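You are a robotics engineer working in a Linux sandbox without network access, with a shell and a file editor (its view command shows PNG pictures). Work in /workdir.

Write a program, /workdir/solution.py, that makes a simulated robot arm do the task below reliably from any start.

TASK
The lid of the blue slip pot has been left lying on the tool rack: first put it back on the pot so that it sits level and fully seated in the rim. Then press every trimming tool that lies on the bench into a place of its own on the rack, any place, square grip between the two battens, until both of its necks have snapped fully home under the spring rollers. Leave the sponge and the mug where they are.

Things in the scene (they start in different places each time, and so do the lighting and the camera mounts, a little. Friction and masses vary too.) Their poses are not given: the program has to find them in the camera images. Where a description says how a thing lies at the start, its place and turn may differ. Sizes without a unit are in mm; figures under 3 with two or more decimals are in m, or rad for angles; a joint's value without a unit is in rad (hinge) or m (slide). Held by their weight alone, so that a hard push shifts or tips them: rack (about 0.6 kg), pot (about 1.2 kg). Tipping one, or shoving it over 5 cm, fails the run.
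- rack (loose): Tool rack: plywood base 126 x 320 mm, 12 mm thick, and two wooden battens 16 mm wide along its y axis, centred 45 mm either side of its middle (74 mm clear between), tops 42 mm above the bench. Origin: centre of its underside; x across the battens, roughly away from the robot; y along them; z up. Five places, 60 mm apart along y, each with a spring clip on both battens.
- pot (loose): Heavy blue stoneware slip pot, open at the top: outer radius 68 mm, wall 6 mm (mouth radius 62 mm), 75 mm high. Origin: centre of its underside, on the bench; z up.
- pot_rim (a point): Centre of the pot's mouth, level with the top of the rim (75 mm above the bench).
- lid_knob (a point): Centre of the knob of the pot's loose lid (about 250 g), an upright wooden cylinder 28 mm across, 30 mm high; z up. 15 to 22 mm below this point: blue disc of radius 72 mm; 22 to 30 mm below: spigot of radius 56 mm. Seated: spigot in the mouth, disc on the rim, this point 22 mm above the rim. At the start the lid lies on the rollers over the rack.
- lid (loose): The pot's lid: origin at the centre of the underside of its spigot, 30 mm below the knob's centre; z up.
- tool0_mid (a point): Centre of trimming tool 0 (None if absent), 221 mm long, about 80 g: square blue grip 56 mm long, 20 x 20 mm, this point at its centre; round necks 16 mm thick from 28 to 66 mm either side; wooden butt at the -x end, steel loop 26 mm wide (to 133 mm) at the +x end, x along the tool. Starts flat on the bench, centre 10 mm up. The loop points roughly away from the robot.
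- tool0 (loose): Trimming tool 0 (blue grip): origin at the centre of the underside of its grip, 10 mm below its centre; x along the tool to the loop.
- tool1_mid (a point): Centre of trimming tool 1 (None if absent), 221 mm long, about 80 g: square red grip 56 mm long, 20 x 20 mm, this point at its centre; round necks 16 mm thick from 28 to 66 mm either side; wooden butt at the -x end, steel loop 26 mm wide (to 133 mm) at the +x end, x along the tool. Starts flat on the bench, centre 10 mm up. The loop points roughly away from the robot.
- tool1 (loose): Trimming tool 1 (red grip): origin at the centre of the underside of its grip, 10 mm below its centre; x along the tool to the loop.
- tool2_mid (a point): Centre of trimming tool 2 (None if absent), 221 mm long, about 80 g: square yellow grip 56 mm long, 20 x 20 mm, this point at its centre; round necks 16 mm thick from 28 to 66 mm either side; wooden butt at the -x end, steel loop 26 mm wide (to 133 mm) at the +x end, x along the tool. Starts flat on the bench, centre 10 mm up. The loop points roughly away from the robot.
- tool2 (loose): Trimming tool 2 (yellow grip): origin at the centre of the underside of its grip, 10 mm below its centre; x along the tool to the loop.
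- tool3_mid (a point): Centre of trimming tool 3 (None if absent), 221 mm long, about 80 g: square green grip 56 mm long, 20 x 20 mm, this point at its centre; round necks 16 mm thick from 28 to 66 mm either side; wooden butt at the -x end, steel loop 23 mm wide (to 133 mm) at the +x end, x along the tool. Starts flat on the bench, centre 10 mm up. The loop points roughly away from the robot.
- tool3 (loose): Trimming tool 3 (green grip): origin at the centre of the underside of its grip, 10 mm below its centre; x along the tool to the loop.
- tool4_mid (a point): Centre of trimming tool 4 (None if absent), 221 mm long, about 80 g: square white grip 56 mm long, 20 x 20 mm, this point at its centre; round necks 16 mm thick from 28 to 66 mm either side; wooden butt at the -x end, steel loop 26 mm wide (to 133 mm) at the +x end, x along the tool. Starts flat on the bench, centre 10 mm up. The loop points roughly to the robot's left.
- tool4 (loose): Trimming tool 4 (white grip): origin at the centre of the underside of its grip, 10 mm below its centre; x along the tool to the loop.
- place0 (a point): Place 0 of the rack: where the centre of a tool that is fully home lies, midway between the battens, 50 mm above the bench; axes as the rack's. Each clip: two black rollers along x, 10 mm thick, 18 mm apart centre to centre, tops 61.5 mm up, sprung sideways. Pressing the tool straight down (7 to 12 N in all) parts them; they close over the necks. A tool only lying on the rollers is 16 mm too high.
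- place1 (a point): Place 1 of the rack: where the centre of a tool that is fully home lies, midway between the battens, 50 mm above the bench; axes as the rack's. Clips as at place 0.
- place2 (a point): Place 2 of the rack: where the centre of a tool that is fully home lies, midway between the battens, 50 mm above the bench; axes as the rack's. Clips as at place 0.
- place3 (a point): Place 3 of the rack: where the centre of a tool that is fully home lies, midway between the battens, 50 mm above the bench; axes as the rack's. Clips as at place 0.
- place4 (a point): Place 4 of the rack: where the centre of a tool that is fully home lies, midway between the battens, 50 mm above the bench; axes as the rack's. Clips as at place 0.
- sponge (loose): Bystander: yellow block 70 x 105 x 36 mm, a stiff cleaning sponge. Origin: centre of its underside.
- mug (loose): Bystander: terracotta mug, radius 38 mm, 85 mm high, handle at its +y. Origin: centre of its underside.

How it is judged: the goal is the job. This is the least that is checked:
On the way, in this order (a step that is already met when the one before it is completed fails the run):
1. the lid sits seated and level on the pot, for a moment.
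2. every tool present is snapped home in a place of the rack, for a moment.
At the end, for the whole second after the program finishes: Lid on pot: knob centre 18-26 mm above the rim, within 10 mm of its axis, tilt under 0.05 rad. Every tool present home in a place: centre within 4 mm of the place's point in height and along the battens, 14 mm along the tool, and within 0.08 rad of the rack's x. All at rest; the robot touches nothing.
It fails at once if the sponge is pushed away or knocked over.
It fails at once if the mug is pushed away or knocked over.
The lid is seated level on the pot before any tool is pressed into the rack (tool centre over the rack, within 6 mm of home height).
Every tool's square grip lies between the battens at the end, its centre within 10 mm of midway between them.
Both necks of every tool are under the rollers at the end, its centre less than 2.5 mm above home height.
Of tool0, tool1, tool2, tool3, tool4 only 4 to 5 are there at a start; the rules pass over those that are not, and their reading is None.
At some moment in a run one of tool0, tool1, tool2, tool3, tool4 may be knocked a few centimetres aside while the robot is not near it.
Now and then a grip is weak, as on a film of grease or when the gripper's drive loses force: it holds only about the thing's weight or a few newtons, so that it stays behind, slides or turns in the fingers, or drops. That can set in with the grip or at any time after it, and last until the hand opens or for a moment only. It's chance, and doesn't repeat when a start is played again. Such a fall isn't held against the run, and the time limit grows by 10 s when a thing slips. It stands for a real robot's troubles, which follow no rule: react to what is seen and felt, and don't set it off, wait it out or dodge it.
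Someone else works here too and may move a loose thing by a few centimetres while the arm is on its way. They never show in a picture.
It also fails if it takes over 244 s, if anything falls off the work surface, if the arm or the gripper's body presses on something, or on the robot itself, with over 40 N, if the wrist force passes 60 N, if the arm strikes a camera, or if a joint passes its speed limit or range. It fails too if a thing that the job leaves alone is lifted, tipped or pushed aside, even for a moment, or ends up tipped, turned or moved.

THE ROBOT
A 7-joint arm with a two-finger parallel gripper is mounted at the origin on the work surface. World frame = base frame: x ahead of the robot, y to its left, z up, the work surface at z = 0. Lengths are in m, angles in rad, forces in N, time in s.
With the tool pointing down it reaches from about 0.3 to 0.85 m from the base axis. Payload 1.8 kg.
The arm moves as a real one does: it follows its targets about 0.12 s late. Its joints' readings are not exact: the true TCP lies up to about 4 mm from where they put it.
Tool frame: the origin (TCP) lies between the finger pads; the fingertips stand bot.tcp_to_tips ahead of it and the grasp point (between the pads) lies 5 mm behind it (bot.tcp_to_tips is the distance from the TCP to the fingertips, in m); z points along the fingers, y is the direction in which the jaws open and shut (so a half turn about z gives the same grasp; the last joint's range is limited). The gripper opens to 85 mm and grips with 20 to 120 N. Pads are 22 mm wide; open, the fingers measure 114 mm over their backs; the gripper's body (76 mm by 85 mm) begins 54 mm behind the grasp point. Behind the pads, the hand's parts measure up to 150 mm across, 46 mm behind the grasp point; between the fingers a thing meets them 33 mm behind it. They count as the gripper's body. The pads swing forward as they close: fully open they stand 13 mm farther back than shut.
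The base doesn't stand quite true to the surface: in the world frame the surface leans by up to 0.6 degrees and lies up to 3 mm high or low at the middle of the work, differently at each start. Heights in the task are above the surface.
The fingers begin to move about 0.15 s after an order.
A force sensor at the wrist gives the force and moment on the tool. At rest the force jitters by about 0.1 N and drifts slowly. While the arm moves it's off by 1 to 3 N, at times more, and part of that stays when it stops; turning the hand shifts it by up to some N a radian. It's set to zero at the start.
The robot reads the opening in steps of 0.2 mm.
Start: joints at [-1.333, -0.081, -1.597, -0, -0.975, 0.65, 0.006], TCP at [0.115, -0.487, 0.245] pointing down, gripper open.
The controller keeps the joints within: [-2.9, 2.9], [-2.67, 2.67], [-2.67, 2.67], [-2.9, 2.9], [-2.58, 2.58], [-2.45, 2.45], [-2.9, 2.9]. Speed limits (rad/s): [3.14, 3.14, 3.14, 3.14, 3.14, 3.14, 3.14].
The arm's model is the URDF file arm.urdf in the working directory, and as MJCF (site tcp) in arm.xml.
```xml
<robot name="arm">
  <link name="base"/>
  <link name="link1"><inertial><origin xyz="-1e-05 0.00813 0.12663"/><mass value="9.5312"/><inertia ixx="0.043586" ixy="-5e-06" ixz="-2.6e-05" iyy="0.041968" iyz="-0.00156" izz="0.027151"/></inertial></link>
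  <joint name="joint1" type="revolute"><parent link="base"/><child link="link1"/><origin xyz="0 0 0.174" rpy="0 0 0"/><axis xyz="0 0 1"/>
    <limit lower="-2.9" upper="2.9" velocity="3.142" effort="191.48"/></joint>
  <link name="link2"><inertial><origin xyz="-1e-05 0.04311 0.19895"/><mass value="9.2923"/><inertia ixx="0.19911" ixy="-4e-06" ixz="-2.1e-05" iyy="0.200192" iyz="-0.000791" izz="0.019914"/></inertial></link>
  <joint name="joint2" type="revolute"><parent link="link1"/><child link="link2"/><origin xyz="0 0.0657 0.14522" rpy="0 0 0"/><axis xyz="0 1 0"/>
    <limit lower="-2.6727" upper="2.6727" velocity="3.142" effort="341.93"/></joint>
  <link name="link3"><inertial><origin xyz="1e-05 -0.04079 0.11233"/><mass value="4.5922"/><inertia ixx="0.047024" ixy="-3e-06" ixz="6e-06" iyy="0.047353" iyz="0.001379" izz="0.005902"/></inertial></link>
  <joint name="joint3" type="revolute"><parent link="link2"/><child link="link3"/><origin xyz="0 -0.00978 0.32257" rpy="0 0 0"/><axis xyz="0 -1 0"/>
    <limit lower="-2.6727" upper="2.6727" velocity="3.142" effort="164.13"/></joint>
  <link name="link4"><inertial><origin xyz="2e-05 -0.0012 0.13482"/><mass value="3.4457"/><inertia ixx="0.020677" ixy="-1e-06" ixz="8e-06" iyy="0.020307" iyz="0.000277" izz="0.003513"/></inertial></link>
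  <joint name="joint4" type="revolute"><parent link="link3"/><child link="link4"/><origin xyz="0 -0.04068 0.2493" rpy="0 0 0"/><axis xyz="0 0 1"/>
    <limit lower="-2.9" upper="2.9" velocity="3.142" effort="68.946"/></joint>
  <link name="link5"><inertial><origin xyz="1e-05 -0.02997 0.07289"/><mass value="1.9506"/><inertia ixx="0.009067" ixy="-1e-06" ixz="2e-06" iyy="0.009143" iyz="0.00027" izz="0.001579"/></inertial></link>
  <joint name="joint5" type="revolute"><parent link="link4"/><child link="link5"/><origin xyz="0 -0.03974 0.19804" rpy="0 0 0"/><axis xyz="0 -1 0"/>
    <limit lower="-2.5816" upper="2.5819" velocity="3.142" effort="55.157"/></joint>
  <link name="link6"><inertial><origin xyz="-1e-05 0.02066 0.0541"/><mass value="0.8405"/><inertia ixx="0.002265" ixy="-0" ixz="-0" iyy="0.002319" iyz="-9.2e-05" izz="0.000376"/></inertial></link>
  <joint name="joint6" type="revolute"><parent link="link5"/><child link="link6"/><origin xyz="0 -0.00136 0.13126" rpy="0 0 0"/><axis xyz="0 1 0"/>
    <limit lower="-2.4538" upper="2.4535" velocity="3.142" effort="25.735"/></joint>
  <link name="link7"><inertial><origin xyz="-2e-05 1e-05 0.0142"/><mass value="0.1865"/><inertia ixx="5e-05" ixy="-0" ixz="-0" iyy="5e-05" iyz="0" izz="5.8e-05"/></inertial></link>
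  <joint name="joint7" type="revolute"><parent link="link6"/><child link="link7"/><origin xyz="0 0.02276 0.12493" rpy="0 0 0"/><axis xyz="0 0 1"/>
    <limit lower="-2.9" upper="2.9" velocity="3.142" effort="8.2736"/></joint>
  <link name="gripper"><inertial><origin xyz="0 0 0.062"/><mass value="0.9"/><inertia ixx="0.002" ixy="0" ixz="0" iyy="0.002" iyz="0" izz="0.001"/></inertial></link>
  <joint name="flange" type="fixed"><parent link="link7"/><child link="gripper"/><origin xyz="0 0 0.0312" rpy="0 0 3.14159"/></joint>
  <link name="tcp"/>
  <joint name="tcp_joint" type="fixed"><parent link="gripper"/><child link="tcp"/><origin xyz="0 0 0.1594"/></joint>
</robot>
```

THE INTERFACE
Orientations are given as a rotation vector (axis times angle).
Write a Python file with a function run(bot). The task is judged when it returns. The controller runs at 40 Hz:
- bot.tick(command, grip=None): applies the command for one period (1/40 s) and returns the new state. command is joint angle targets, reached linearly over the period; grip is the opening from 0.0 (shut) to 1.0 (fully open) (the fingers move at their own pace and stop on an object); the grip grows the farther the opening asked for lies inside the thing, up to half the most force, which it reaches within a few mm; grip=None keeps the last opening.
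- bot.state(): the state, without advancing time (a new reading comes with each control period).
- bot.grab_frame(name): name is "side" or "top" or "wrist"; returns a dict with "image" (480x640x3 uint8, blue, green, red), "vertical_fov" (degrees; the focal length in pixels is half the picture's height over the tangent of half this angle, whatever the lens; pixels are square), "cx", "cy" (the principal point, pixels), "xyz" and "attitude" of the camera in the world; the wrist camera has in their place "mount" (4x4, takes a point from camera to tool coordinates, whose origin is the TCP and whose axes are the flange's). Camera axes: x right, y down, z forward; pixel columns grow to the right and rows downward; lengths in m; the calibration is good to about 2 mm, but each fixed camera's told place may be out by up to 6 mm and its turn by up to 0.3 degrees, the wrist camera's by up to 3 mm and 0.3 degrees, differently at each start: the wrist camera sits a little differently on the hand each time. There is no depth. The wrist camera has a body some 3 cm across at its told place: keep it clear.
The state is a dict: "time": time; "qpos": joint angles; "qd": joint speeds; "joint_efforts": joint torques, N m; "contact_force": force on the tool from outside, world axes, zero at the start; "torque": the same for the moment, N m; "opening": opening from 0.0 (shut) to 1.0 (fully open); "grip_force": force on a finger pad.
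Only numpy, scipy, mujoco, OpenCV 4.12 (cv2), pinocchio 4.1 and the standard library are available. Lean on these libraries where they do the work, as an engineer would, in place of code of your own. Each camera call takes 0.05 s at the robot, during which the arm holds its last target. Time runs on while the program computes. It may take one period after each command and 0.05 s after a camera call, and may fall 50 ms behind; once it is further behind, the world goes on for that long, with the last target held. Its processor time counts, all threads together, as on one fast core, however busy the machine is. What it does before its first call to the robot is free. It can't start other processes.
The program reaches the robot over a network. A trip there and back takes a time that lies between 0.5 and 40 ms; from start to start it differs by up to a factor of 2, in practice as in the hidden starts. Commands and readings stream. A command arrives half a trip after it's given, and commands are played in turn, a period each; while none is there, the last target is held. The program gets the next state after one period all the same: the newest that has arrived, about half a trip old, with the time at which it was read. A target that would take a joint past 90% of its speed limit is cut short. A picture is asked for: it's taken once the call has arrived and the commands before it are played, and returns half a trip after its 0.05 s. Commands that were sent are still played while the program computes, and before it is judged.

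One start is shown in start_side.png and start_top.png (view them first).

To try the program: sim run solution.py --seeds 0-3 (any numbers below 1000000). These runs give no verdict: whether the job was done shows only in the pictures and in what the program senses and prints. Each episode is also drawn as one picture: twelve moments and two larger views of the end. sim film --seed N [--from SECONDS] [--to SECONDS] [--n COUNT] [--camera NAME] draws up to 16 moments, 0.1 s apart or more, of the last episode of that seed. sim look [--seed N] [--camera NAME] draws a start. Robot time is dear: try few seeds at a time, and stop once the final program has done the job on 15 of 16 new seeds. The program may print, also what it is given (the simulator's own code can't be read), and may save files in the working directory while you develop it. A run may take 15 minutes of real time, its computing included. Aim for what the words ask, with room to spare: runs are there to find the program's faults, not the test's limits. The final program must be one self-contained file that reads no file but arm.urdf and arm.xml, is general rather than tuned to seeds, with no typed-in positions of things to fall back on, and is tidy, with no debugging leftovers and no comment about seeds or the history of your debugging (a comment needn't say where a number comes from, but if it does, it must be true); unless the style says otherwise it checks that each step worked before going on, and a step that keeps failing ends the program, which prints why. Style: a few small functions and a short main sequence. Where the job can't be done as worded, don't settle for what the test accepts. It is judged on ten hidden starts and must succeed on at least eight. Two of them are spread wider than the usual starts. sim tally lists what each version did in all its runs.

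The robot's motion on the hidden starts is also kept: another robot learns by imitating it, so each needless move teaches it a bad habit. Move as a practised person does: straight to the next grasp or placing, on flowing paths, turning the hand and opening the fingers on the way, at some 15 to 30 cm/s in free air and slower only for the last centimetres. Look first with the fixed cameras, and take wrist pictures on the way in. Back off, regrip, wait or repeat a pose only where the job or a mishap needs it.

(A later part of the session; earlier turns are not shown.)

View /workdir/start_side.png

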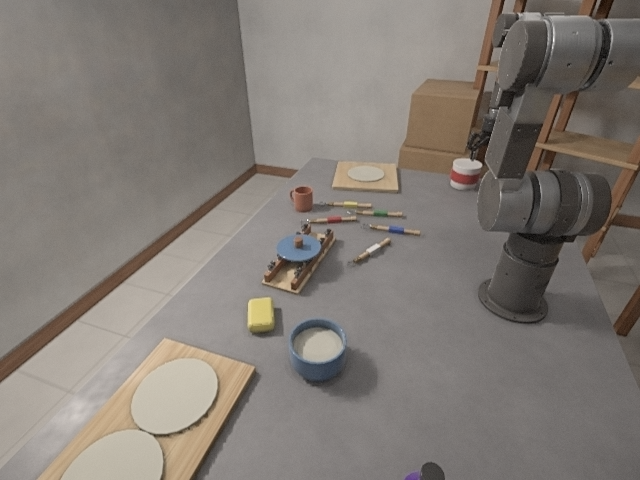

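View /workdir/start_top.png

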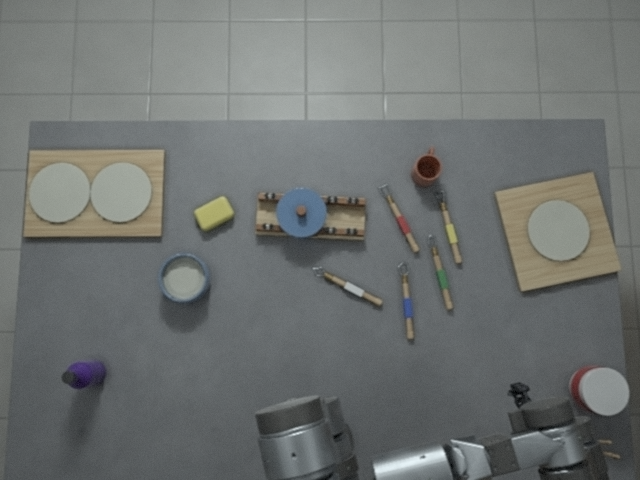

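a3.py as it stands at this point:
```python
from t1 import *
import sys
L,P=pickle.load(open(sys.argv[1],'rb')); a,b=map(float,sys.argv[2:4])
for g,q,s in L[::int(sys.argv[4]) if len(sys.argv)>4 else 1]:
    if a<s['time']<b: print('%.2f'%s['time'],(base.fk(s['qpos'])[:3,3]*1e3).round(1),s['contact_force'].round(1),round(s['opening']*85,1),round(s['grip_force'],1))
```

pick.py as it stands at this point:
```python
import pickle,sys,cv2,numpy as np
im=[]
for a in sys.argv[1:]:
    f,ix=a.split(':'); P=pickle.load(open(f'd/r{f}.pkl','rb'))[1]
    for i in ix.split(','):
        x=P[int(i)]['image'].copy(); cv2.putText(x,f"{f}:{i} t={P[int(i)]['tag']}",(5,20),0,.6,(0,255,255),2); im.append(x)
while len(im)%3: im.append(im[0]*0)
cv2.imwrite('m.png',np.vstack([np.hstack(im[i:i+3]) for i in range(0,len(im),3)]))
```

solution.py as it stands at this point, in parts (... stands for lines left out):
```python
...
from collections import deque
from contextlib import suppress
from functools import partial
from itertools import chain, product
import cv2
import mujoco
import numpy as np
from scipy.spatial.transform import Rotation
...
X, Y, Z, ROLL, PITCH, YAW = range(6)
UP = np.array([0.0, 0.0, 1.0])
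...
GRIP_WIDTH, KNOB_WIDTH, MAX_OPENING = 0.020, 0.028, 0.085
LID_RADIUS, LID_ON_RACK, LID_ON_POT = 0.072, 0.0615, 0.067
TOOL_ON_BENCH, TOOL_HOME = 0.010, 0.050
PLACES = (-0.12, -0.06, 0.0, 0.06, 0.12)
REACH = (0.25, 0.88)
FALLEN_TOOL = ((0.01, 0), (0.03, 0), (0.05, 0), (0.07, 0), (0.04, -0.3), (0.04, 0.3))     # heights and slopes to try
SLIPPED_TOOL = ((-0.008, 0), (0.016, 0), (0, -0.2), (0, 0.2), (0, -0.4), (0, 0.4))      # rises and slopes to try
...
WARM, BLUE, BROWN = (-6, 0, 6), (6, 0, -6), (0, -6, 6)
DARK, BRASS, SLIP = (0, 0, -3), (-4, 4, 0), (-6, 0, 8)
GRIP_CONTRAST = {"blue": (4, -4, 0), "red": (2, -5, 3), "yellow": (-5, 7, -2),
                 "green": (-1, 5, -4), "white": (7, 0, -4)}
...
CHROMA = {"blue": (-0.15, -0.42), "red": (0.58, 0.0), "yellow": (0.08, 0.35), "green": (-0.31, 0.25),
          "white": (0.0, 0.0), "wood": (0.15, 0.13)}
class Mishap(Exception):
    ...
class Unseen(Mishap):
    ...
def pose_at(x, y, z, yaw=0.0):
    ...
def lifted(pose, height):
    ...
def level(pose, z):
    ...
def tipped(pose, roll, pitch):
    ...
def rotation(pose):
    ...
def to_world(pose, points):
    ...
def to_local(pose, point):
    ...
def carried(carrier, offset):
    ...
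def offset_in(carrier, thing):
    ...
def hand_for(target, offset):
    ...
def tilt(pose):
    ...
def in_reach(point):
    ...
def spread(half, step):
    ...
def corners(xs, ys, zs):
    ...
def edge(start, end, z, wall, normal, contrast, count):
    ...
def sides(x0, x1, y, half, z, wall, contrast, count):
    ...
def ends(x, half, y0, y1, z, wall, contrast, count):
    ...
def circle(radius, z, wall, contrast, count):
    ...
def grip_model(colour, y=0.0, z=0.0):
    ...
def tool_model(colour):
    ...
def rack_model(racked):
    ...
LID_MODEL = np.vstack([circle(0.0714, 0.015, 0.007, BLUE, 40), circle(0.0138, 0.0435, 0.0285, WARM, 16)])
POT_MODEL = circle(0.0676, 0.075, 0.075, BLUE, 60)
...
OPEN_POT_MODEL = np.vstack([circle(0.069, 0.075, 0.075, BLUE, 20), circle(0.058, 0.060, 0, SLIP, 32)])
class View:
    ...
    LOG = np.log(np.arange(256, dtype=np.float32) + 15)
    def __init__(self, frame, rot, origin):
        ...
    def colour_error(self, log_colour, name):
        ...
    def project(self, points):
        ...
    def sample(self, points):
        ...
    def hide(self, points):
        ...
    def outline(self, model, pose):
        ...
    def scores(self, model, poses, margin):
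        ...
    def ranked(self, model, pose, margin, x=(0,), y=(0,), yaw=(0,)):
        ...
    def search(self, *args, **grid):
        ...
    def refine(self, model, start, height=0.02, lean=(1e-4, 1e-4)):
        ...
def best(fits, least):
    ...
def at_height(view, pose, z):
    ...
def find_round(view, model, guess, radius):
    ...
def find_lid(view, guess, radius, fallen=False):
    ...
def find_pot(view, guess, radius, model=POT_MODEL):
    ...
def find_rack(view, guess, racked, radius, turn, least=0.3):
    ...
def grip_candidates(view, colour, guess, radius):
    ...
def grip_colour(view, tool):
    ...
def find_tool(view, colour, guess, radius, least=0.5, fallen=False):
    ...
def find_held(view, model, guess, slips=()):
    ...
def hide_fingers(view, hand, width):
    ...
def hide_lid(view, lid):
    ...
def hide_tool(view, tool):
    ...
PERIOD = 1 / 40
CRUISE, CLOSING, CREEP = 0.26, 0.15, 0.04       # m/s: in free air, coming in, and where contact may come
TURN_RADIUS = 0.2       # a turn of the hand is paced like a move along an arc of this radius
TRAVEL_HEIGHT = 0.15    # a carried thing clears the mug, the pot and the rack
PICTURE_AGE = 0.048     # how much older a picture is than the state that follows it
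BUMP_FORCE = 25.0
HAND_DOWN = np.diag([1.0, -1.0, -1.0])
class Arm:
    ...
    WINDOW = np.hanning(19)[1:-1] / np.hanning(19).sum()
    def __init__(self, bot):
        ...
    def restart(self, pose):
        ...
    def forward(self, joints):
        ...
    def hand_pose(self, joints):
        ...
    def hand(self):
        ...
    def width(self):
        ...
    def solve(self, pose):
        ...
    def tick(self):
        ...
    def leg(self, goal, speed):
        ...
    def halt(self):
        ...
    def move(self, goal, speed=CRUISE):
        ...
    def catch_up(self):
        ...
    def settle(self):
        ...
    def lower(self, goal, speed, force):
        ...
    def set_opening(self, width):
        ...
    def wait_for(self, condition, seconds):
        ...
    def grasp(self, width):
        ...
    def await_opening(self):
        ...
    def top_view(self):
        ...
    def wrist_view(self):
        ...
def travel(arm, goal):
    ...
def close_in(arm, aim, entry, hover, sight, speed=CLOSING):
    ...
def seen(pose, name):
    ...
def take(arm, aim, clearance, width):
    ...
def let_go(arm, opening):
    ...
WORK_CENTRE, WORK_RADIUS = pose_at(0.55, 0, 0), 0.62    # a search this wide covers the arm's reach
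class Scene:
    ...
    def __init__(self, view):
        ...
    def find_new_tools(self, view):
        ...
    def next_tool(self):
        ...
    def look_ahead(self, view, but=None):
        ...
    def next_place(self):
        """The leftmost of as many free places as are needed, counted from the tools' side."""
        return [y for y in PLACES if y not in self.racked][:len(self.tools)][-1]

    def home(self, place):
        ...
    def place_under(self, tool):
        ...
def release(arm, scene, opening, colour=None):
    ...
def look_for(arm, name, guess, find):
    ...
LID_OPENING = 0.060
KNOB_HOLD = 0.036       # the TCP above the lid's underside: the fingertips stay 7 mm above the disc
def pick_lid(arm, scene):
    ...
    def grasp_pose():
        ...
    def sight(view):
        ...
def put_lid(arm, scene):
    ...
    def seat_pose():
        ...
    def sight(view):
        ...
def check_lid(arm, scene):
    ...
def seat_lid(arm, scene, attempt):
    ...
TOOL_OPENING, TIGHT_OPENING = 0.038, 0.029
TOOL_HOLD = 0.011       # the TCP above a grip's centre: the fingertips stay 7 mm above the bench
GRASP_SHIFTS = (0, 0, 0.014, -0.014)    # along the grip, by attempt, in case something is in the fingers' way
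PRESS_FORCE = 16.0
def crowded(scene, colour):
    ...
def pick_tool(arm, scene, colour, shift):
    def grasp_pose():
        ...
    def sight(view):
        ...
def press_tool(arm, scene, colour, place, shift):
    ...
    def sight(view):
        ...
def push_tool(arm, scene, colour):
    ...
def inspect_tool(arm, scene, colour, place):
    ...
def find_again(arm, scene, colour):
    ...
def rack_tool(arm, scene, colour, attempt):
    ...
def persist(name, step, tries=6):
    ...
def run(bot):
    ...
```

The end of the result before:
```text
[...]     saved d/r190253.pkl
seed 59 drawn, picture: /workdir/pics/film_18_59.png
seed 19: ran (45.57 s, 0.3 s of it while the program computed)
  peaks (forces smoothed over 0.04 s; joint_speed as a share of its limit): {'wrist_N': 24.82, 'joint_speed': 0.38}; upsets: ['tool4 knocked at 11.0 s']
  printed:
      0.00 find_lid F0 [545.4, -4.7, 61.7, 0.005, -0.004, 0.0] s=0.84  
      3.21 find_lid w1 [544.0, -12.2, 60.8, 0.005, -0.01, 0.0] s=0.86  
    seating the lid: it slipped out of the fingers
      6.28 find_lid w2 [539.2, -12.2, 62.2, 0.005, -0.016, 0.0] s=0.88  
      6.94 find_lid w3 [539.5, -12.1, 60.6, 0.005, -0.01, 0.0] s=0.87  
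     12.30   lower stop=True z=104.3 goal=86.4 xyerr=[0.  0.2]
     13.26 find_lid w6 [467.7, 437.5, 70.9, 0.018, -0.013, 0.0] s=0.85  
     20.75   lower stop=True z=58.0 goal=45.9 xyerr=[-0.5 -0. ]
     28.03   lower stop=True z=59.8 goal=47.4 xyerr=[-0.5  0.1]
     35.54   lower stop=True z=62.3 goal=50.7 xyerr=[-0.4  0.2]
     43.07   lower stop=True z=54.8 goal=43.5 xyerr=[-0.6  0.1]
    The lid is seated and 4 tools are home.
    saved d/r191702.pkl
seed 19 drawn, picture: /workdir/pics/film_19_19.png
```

```bash
cd /workdir; sed -n '/^seed 38/,/find_tool w/p' o.txt | grep -v "find_tool F" | cut -c1-170; sed -n '/^seed 59/,/find_tool w/p' o.txt | grep "find_pot\|find_held"; python a3.py d/r190253.pkl 7.38 7.42
python - <<'E'
import pickle,cv2,numpy as np
o=[]
for f in (188993,190253,191702):
    P=[p for p in pickle.load(open(f'd/r{f}.pkl','rb'))[1] if p['name']=='top']
    o.append(np.vstack([cv2.resize(x[110:330,150:500],None,fx=1.8,fy=1.8) for x in (P[0]['image'],P[-1]['image'],cv2.convertScaleAbs(cv2.absdiff(P[0]['image'],P[2]['image']),alpha=3),cv2.convertScaleAbs(cv2.absdiff(P[0]['image'],P[-1]['image']),alpha=3))]))
cv2.imwrite('m.png',np.hstack(o))
E
```

View /workdir/m.png

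```text
seed 38: ran (53.78 s, 0.22 s of it while the program computed)
  peaks (forces smoothed over 0.04 s; joint_speed as a share of its limit): {'wrist_N': 26.01, 'joint_speed': 0.44}; upsets: ['pot was moved 34 mm at 4.0 s']
  printed:
      0.00 find_lid F0 [568.1, 127.9, 61.7, 0.006, 0.0, 0.0] s=0.84  
      0.00 find_pot F0 [485.6, 388.0, -0.0, -0.0, -0.0, -0.0] s=0.63  
      0.00 find_rack F0 [567.3, 98.6, 0.1, 0.0, -0.0, 0.05] s=0.46  
      3.67 find_lid w1 [568.9, 123.2, 60.7, -0.001, -0.002, 0.0] s=0.88  
      4.97   lower stop=False z=96.9 goal=96.7 xyerr=[-0.1 -0.1]
      5.37   grasp w=26.2 F=55 fz=11.1
      7.04 find_held w2 [497.5, 347.8, 113.0, 0.0, 0.001, -0.001] s=0.83  held [-0.8, -0.9, -35.5, -0.0, -0.0, -1.093]
      7.04 find_pot w2 None s=0.27  
      7.83 find_held w3 [509.5, 322.1, 144.1, -0.003, -0.005, -0.002] s=0.79  held [-0.9, -0.9, -35.3, -0.0, -0.0, -1.093]
      7.83 find_pot w3 [490.9, 351.3, -0.9, -0.0, -0.0, -0.0] s=0.72  
      8.29 find_held w4 [502.2, 317.7, 122.3, 0.001, 0.003, -0.002] s=0.83  held [-0.8, -1.0, -35.4, -0.0, -0.0, -1.093]
      8.29 find_pot w4 [490.9, 351.9, -1.3, -0.0, -0.0, -0.0] s=0.75  
      9.68   lower stop=True z=100.5 goal=86.1 xyerr=[0.2 0.1]
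     10.65 find_lid w6 [491.8, 352.8, 66.4, -0.001, -0.005, 0.0] s=0.87  
     12.72 find_tool w7 [423.8, -31.0, 9.1, 0.0, -0.02, 1.088] s=0.81 white 
seed 38 drawn, picture: /workdir/pics/film_17_38.png
1 run
seed 59: ran (44.37 s, 0.22 s of it while the program computed)
  peaks (forces smoothed over 0.04 s; joint_speed as a share of its limit): {'wrist_N': 23.34, 'joint_speed': 0.39}; upsets: ['pot was moved 15 mm at 7.4 s', 'tool3 knock
  printed:
      0.00 find_lid F0 [680.8, 31.7, 61.9, -0.007, 0.004, 0.0] s=0.83  
      0.00 find_pot F0 [403.2, 434.0, -0.0, 0.0, -0.0, 0.0] s=0.63  
      0.00 find_rack F0 [678.4, -4.1, 0.5, -0.0, -0.0, -0.042] s=0.53  
      3.70 find_lid w1 [684.6, 38.7, 61.4, -0.008, -0.001, 0.0] s=0.88  
      4.99   lower stop=False z=97.5 goal=97.4 xyerr=[-0.2 -0.1]
      5.39   grasp w=26.2 F=56 fz=9.1
      7.87 find_held w2 [423.8, 401.5, 114.5, -0.0, -0.0, 0.0] s=0.81  held [-0.3, 0.9, -36.1, -0.0, -0.0, -1.389]
      7.87 find_pot w2 [405.9, 429.6, -0.3, 0.0, -0.0, -0.0] s=0.73  
      9.33   lower stop=True z=100.2 goal=87.8 xyerr=[0.6 0.3]
     10.30 find_lid w4 [406.8, 430.4, 66.4, -0.007, -0.005, -0.0] s=0.84  
     11.94 find_tool w5 [407.8, 162.7, 6.5, -0.0, -0.006, 2.176] s=0.83 white 
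      0.00 find_pot F0 [403.2, 434.0, -0.0, 0.0, -0.0, 0.0] s=0.63  
      7.87 find_held w2 [423.8, 401.5, 114.5, -0.0, -0.0, 0.0] s=0.81  held [-0.3, 0.9, -36.1, -0.0, -0.0, -1.389]
      7.87 find_pot w2 [405.9, 429.6, -0.3, 0.0, -0.0, -0.0] s=0.73  
      0.00 find_pot F0 [467.7, 440.3, -0.0, -0.0, 0.0, 0.0] s=0.64  
     11.03 find_held w4 [471.5, 399.8, 113.0, 0.0, 0.002, -0.001] s=0.77  held [-1.1, 1.5, -35.1, -0.0, -0.0, -0.942]
     11.03 find_pot w4 [466.7, 436.4, -0.7, 0.0, 0.0, 0.0] s=0.76  
7.39 [477.9 332.5 163.2] [-0.7 -1.6 -1.7] 26.1 59.1
7.42 [474.1 337.8 163.3] [-0.8 -1.7 -1.4] 26.1 59.1
```

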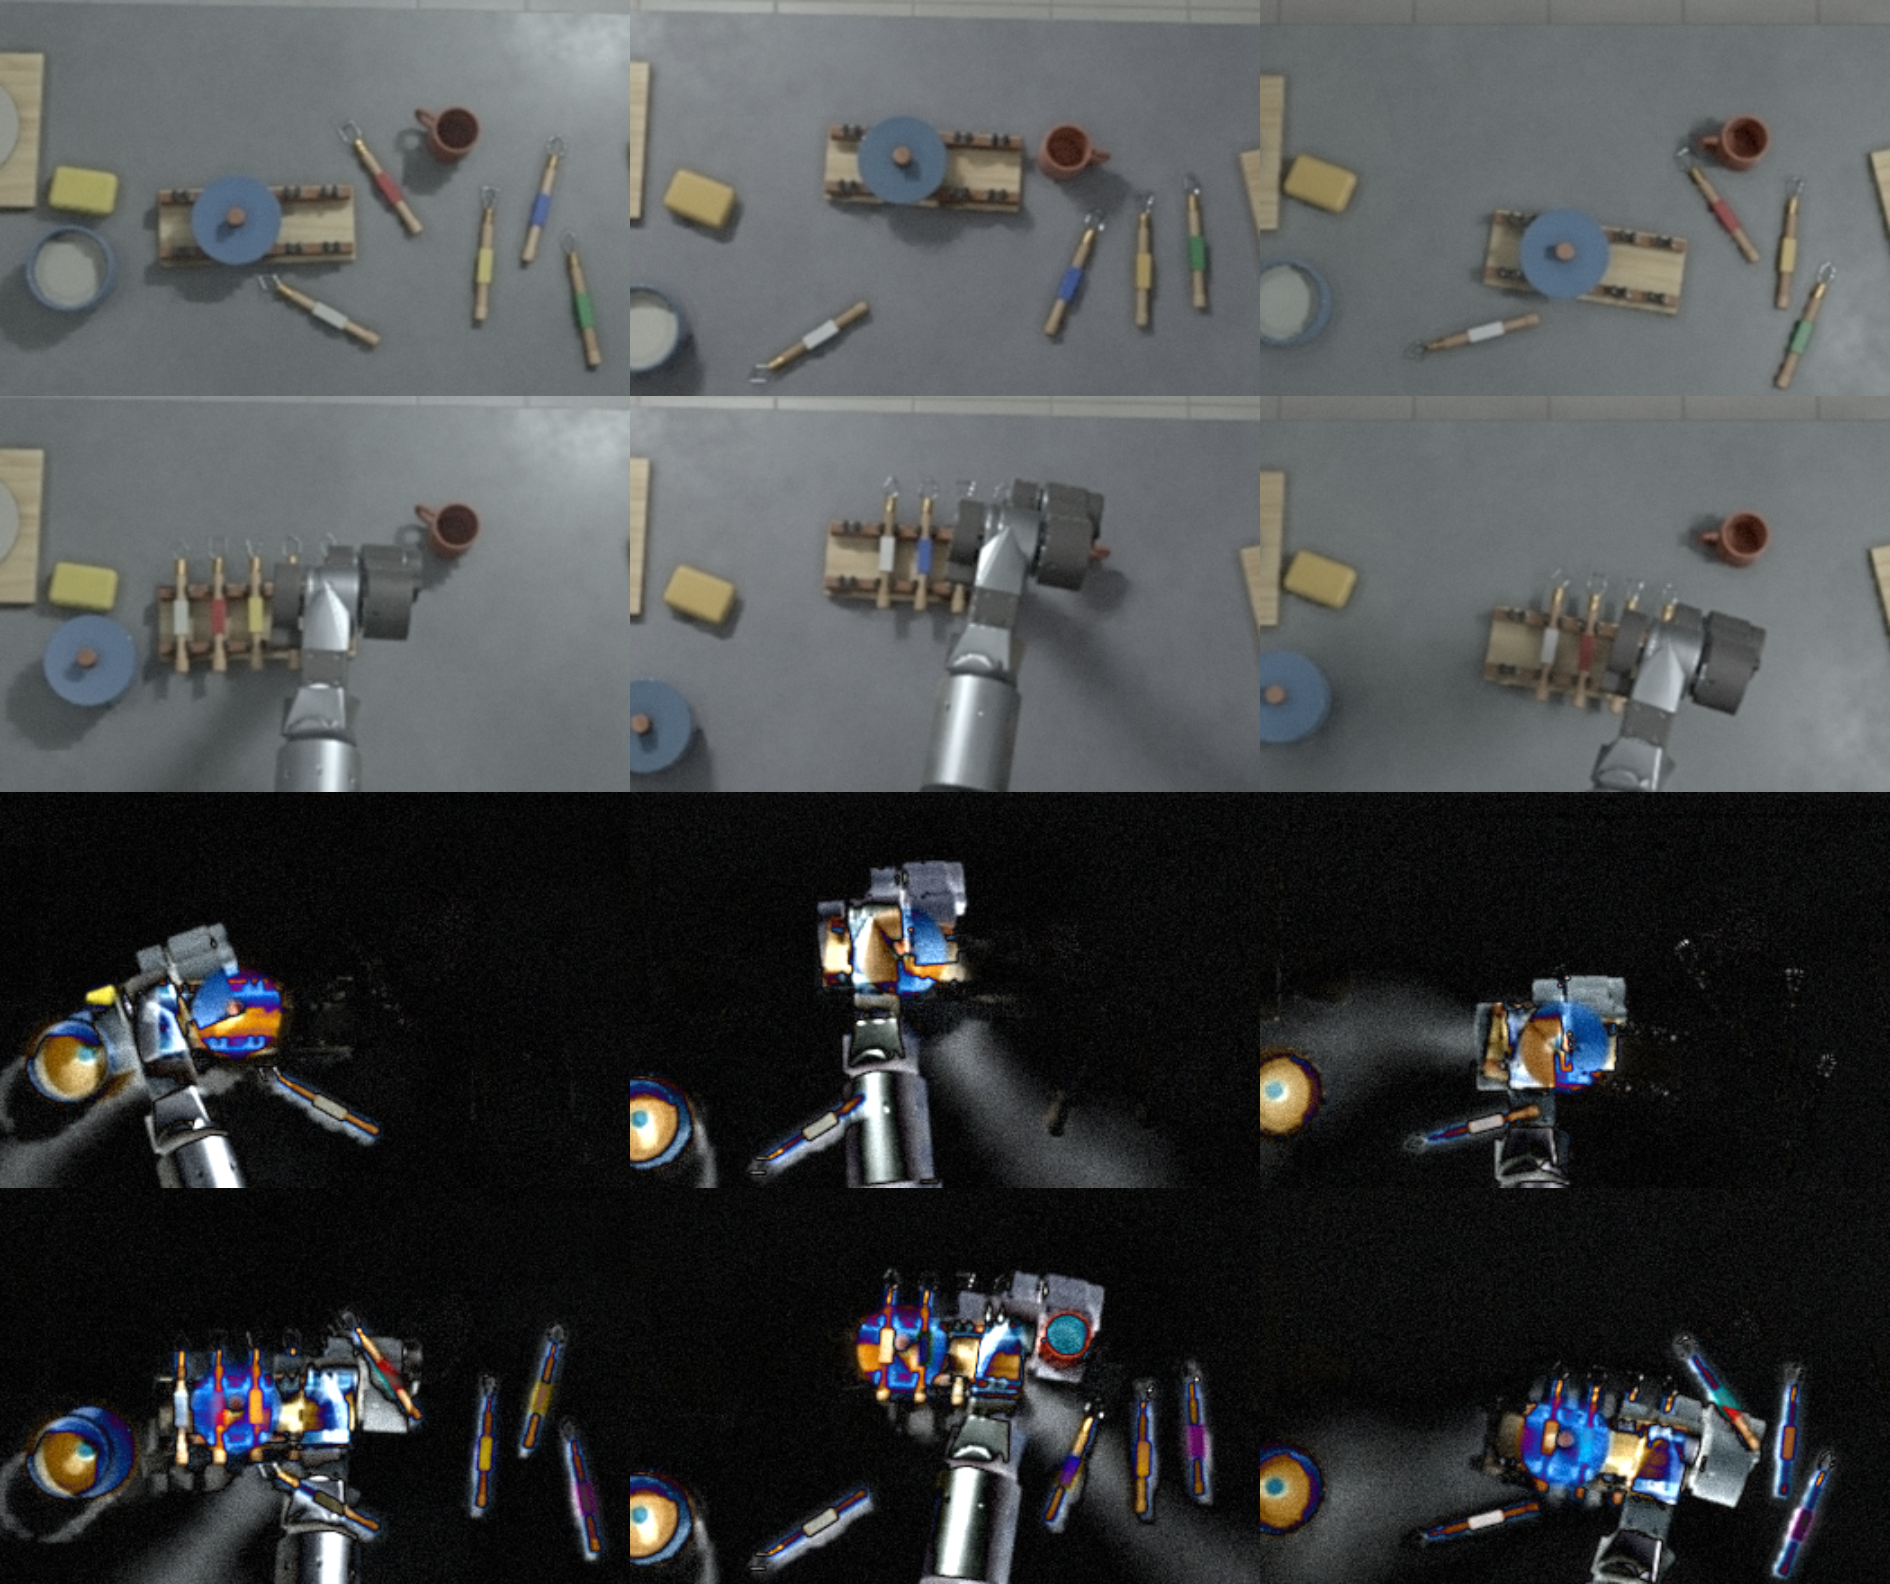

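```bash
cd /workdir; python - <<'E'
s=open('solution.py').read()
i=s.index('        """The leftmost of as many'); j=s.index("\n    def home")
s=s[:i]+'''        """From the left, so that a spare place is the one at the mug's end of the rack."""
        return max(y for y in PLACES if y not in self.racked)
'''+s[j:]
open('solution.py','w').write(s)
E
sim run solution.py --seeds 1000-1007 2>&1 | cut -c1-220
```

```text
seed 1000: ran (43.35 s, 0.17 s of it while the program computed)
  peaks (forces smoothed over 0.04 s; joint_speed as a share of its limit): {'wrist_N': 26.92, 'joint_speed': 0.46}; upsets: ['pot was moved 30 mm at 3.4 s']
  printed:
    The lid is seated and 4 tools are home.
seed 1001: ran (51.26 s, 0.29 s of it while the program computed)
  peaks (forces smoothed over 0.04 s; joint_speed as a share of its limit): {'wrist_N': 25.05, 'joint_speed': 0.22}; upsets: ['pot was moved 31 mm at 6.9 s']
  printed:
    The lid is seated and 4 tools are home.
seed 1002: ran (51.82 s, 0.23 s of it while the program computed)
  peaks (forces smoothed over 0.04 s; joint_speed as a share of its limit): {'wrist_N': 23.78, 'joint_speed': 0.41}; upsets: ['tool0 knocked at 43.4 s']
  printed:
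    The lid is seated and 5 tools are home.
seed 1003: ran (52.93 s, 0.17 s of it while the program computed)
  peaks (forces smoothed over 0.04 s; joint_speed as a share of its limit): {'wrist_N': 24.55, 'joint_speed': 0.46}; upsets: ['pot was moved 34 mm at 6.6 s', 'tool2 knocked at 9.1 s']
  printed:
    The lid is seated and 5 tools are home.
seed 1004: ran (48.15 s, 0.22 s of it while the program computed)
  peaks (forces smoothed over 0.04 s; joint_speed as a share of its limit): {'wrist_N': 23.98, 'joint_speed': 0.53}; upsets: ['pot was moved 32 mm at 6.5 s', 'tool4 knocked at 8.4 s']
  printed:
    The lid is seated and 4 tools are home.
seed 1005: ran (44.84 s, 0.28 s of it while the program computed)
  peaks (forces smoothed over 0.04 s; joint_speed as a share of its limit): {'wrist_N': 23.83, 'joint_speed': 0.47}
  printed:
    The lid is seated and 4 tools are home.
seed 1006: ran (50.98 s, 0.26 s of it while the program computed)
  peaks (forces smoothed over 0.04 s; joint_speed as a share of its limit): {'wrist_N': 24.92, 'joint_speed': 0.23}; upsets: ['pot was moved 27 mm at 6.4 s', 'tool1 knocked at 30.1 s']
  printed:
    The lid is seated and 4 tools are home.
seed 1007: ran (47.57 s, 0.22 s of it while the program computed)
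  peaks (forces smoothed over 0.04 s; joint_speed as a share of its limit): {'wrist_N': 22.58, 'joint_speed': 0.44}; upsets: ['pot was moved 19 mm at 6.4 s', 'tool0 knocked at 29.0 s']
  printed:
    The lid is seated and 4 tools are home.
seed 1000 drawn, picture: /workdir/pics/film_27_1000.png
seed 1001 drawn, picture: /workdir/pics/film_27_1001.png
seed 1002 drawn, picture: /workdir/pics/film_27_1002.png
seed 1003 drawn, picture: /workdir/pics/film_27_1003.png
seed 1004 drawn, picture: /workdir/pics/film_27_1004.png
seed 1005 drawn, picture: /workdir/pics/film_27_1005.png
seed 1006 drawn, picture: /workdir/pics/film_27_1006.png
seed 1007 drawn, picture: /workdir/pics/film_27_1007.png
8 run
```

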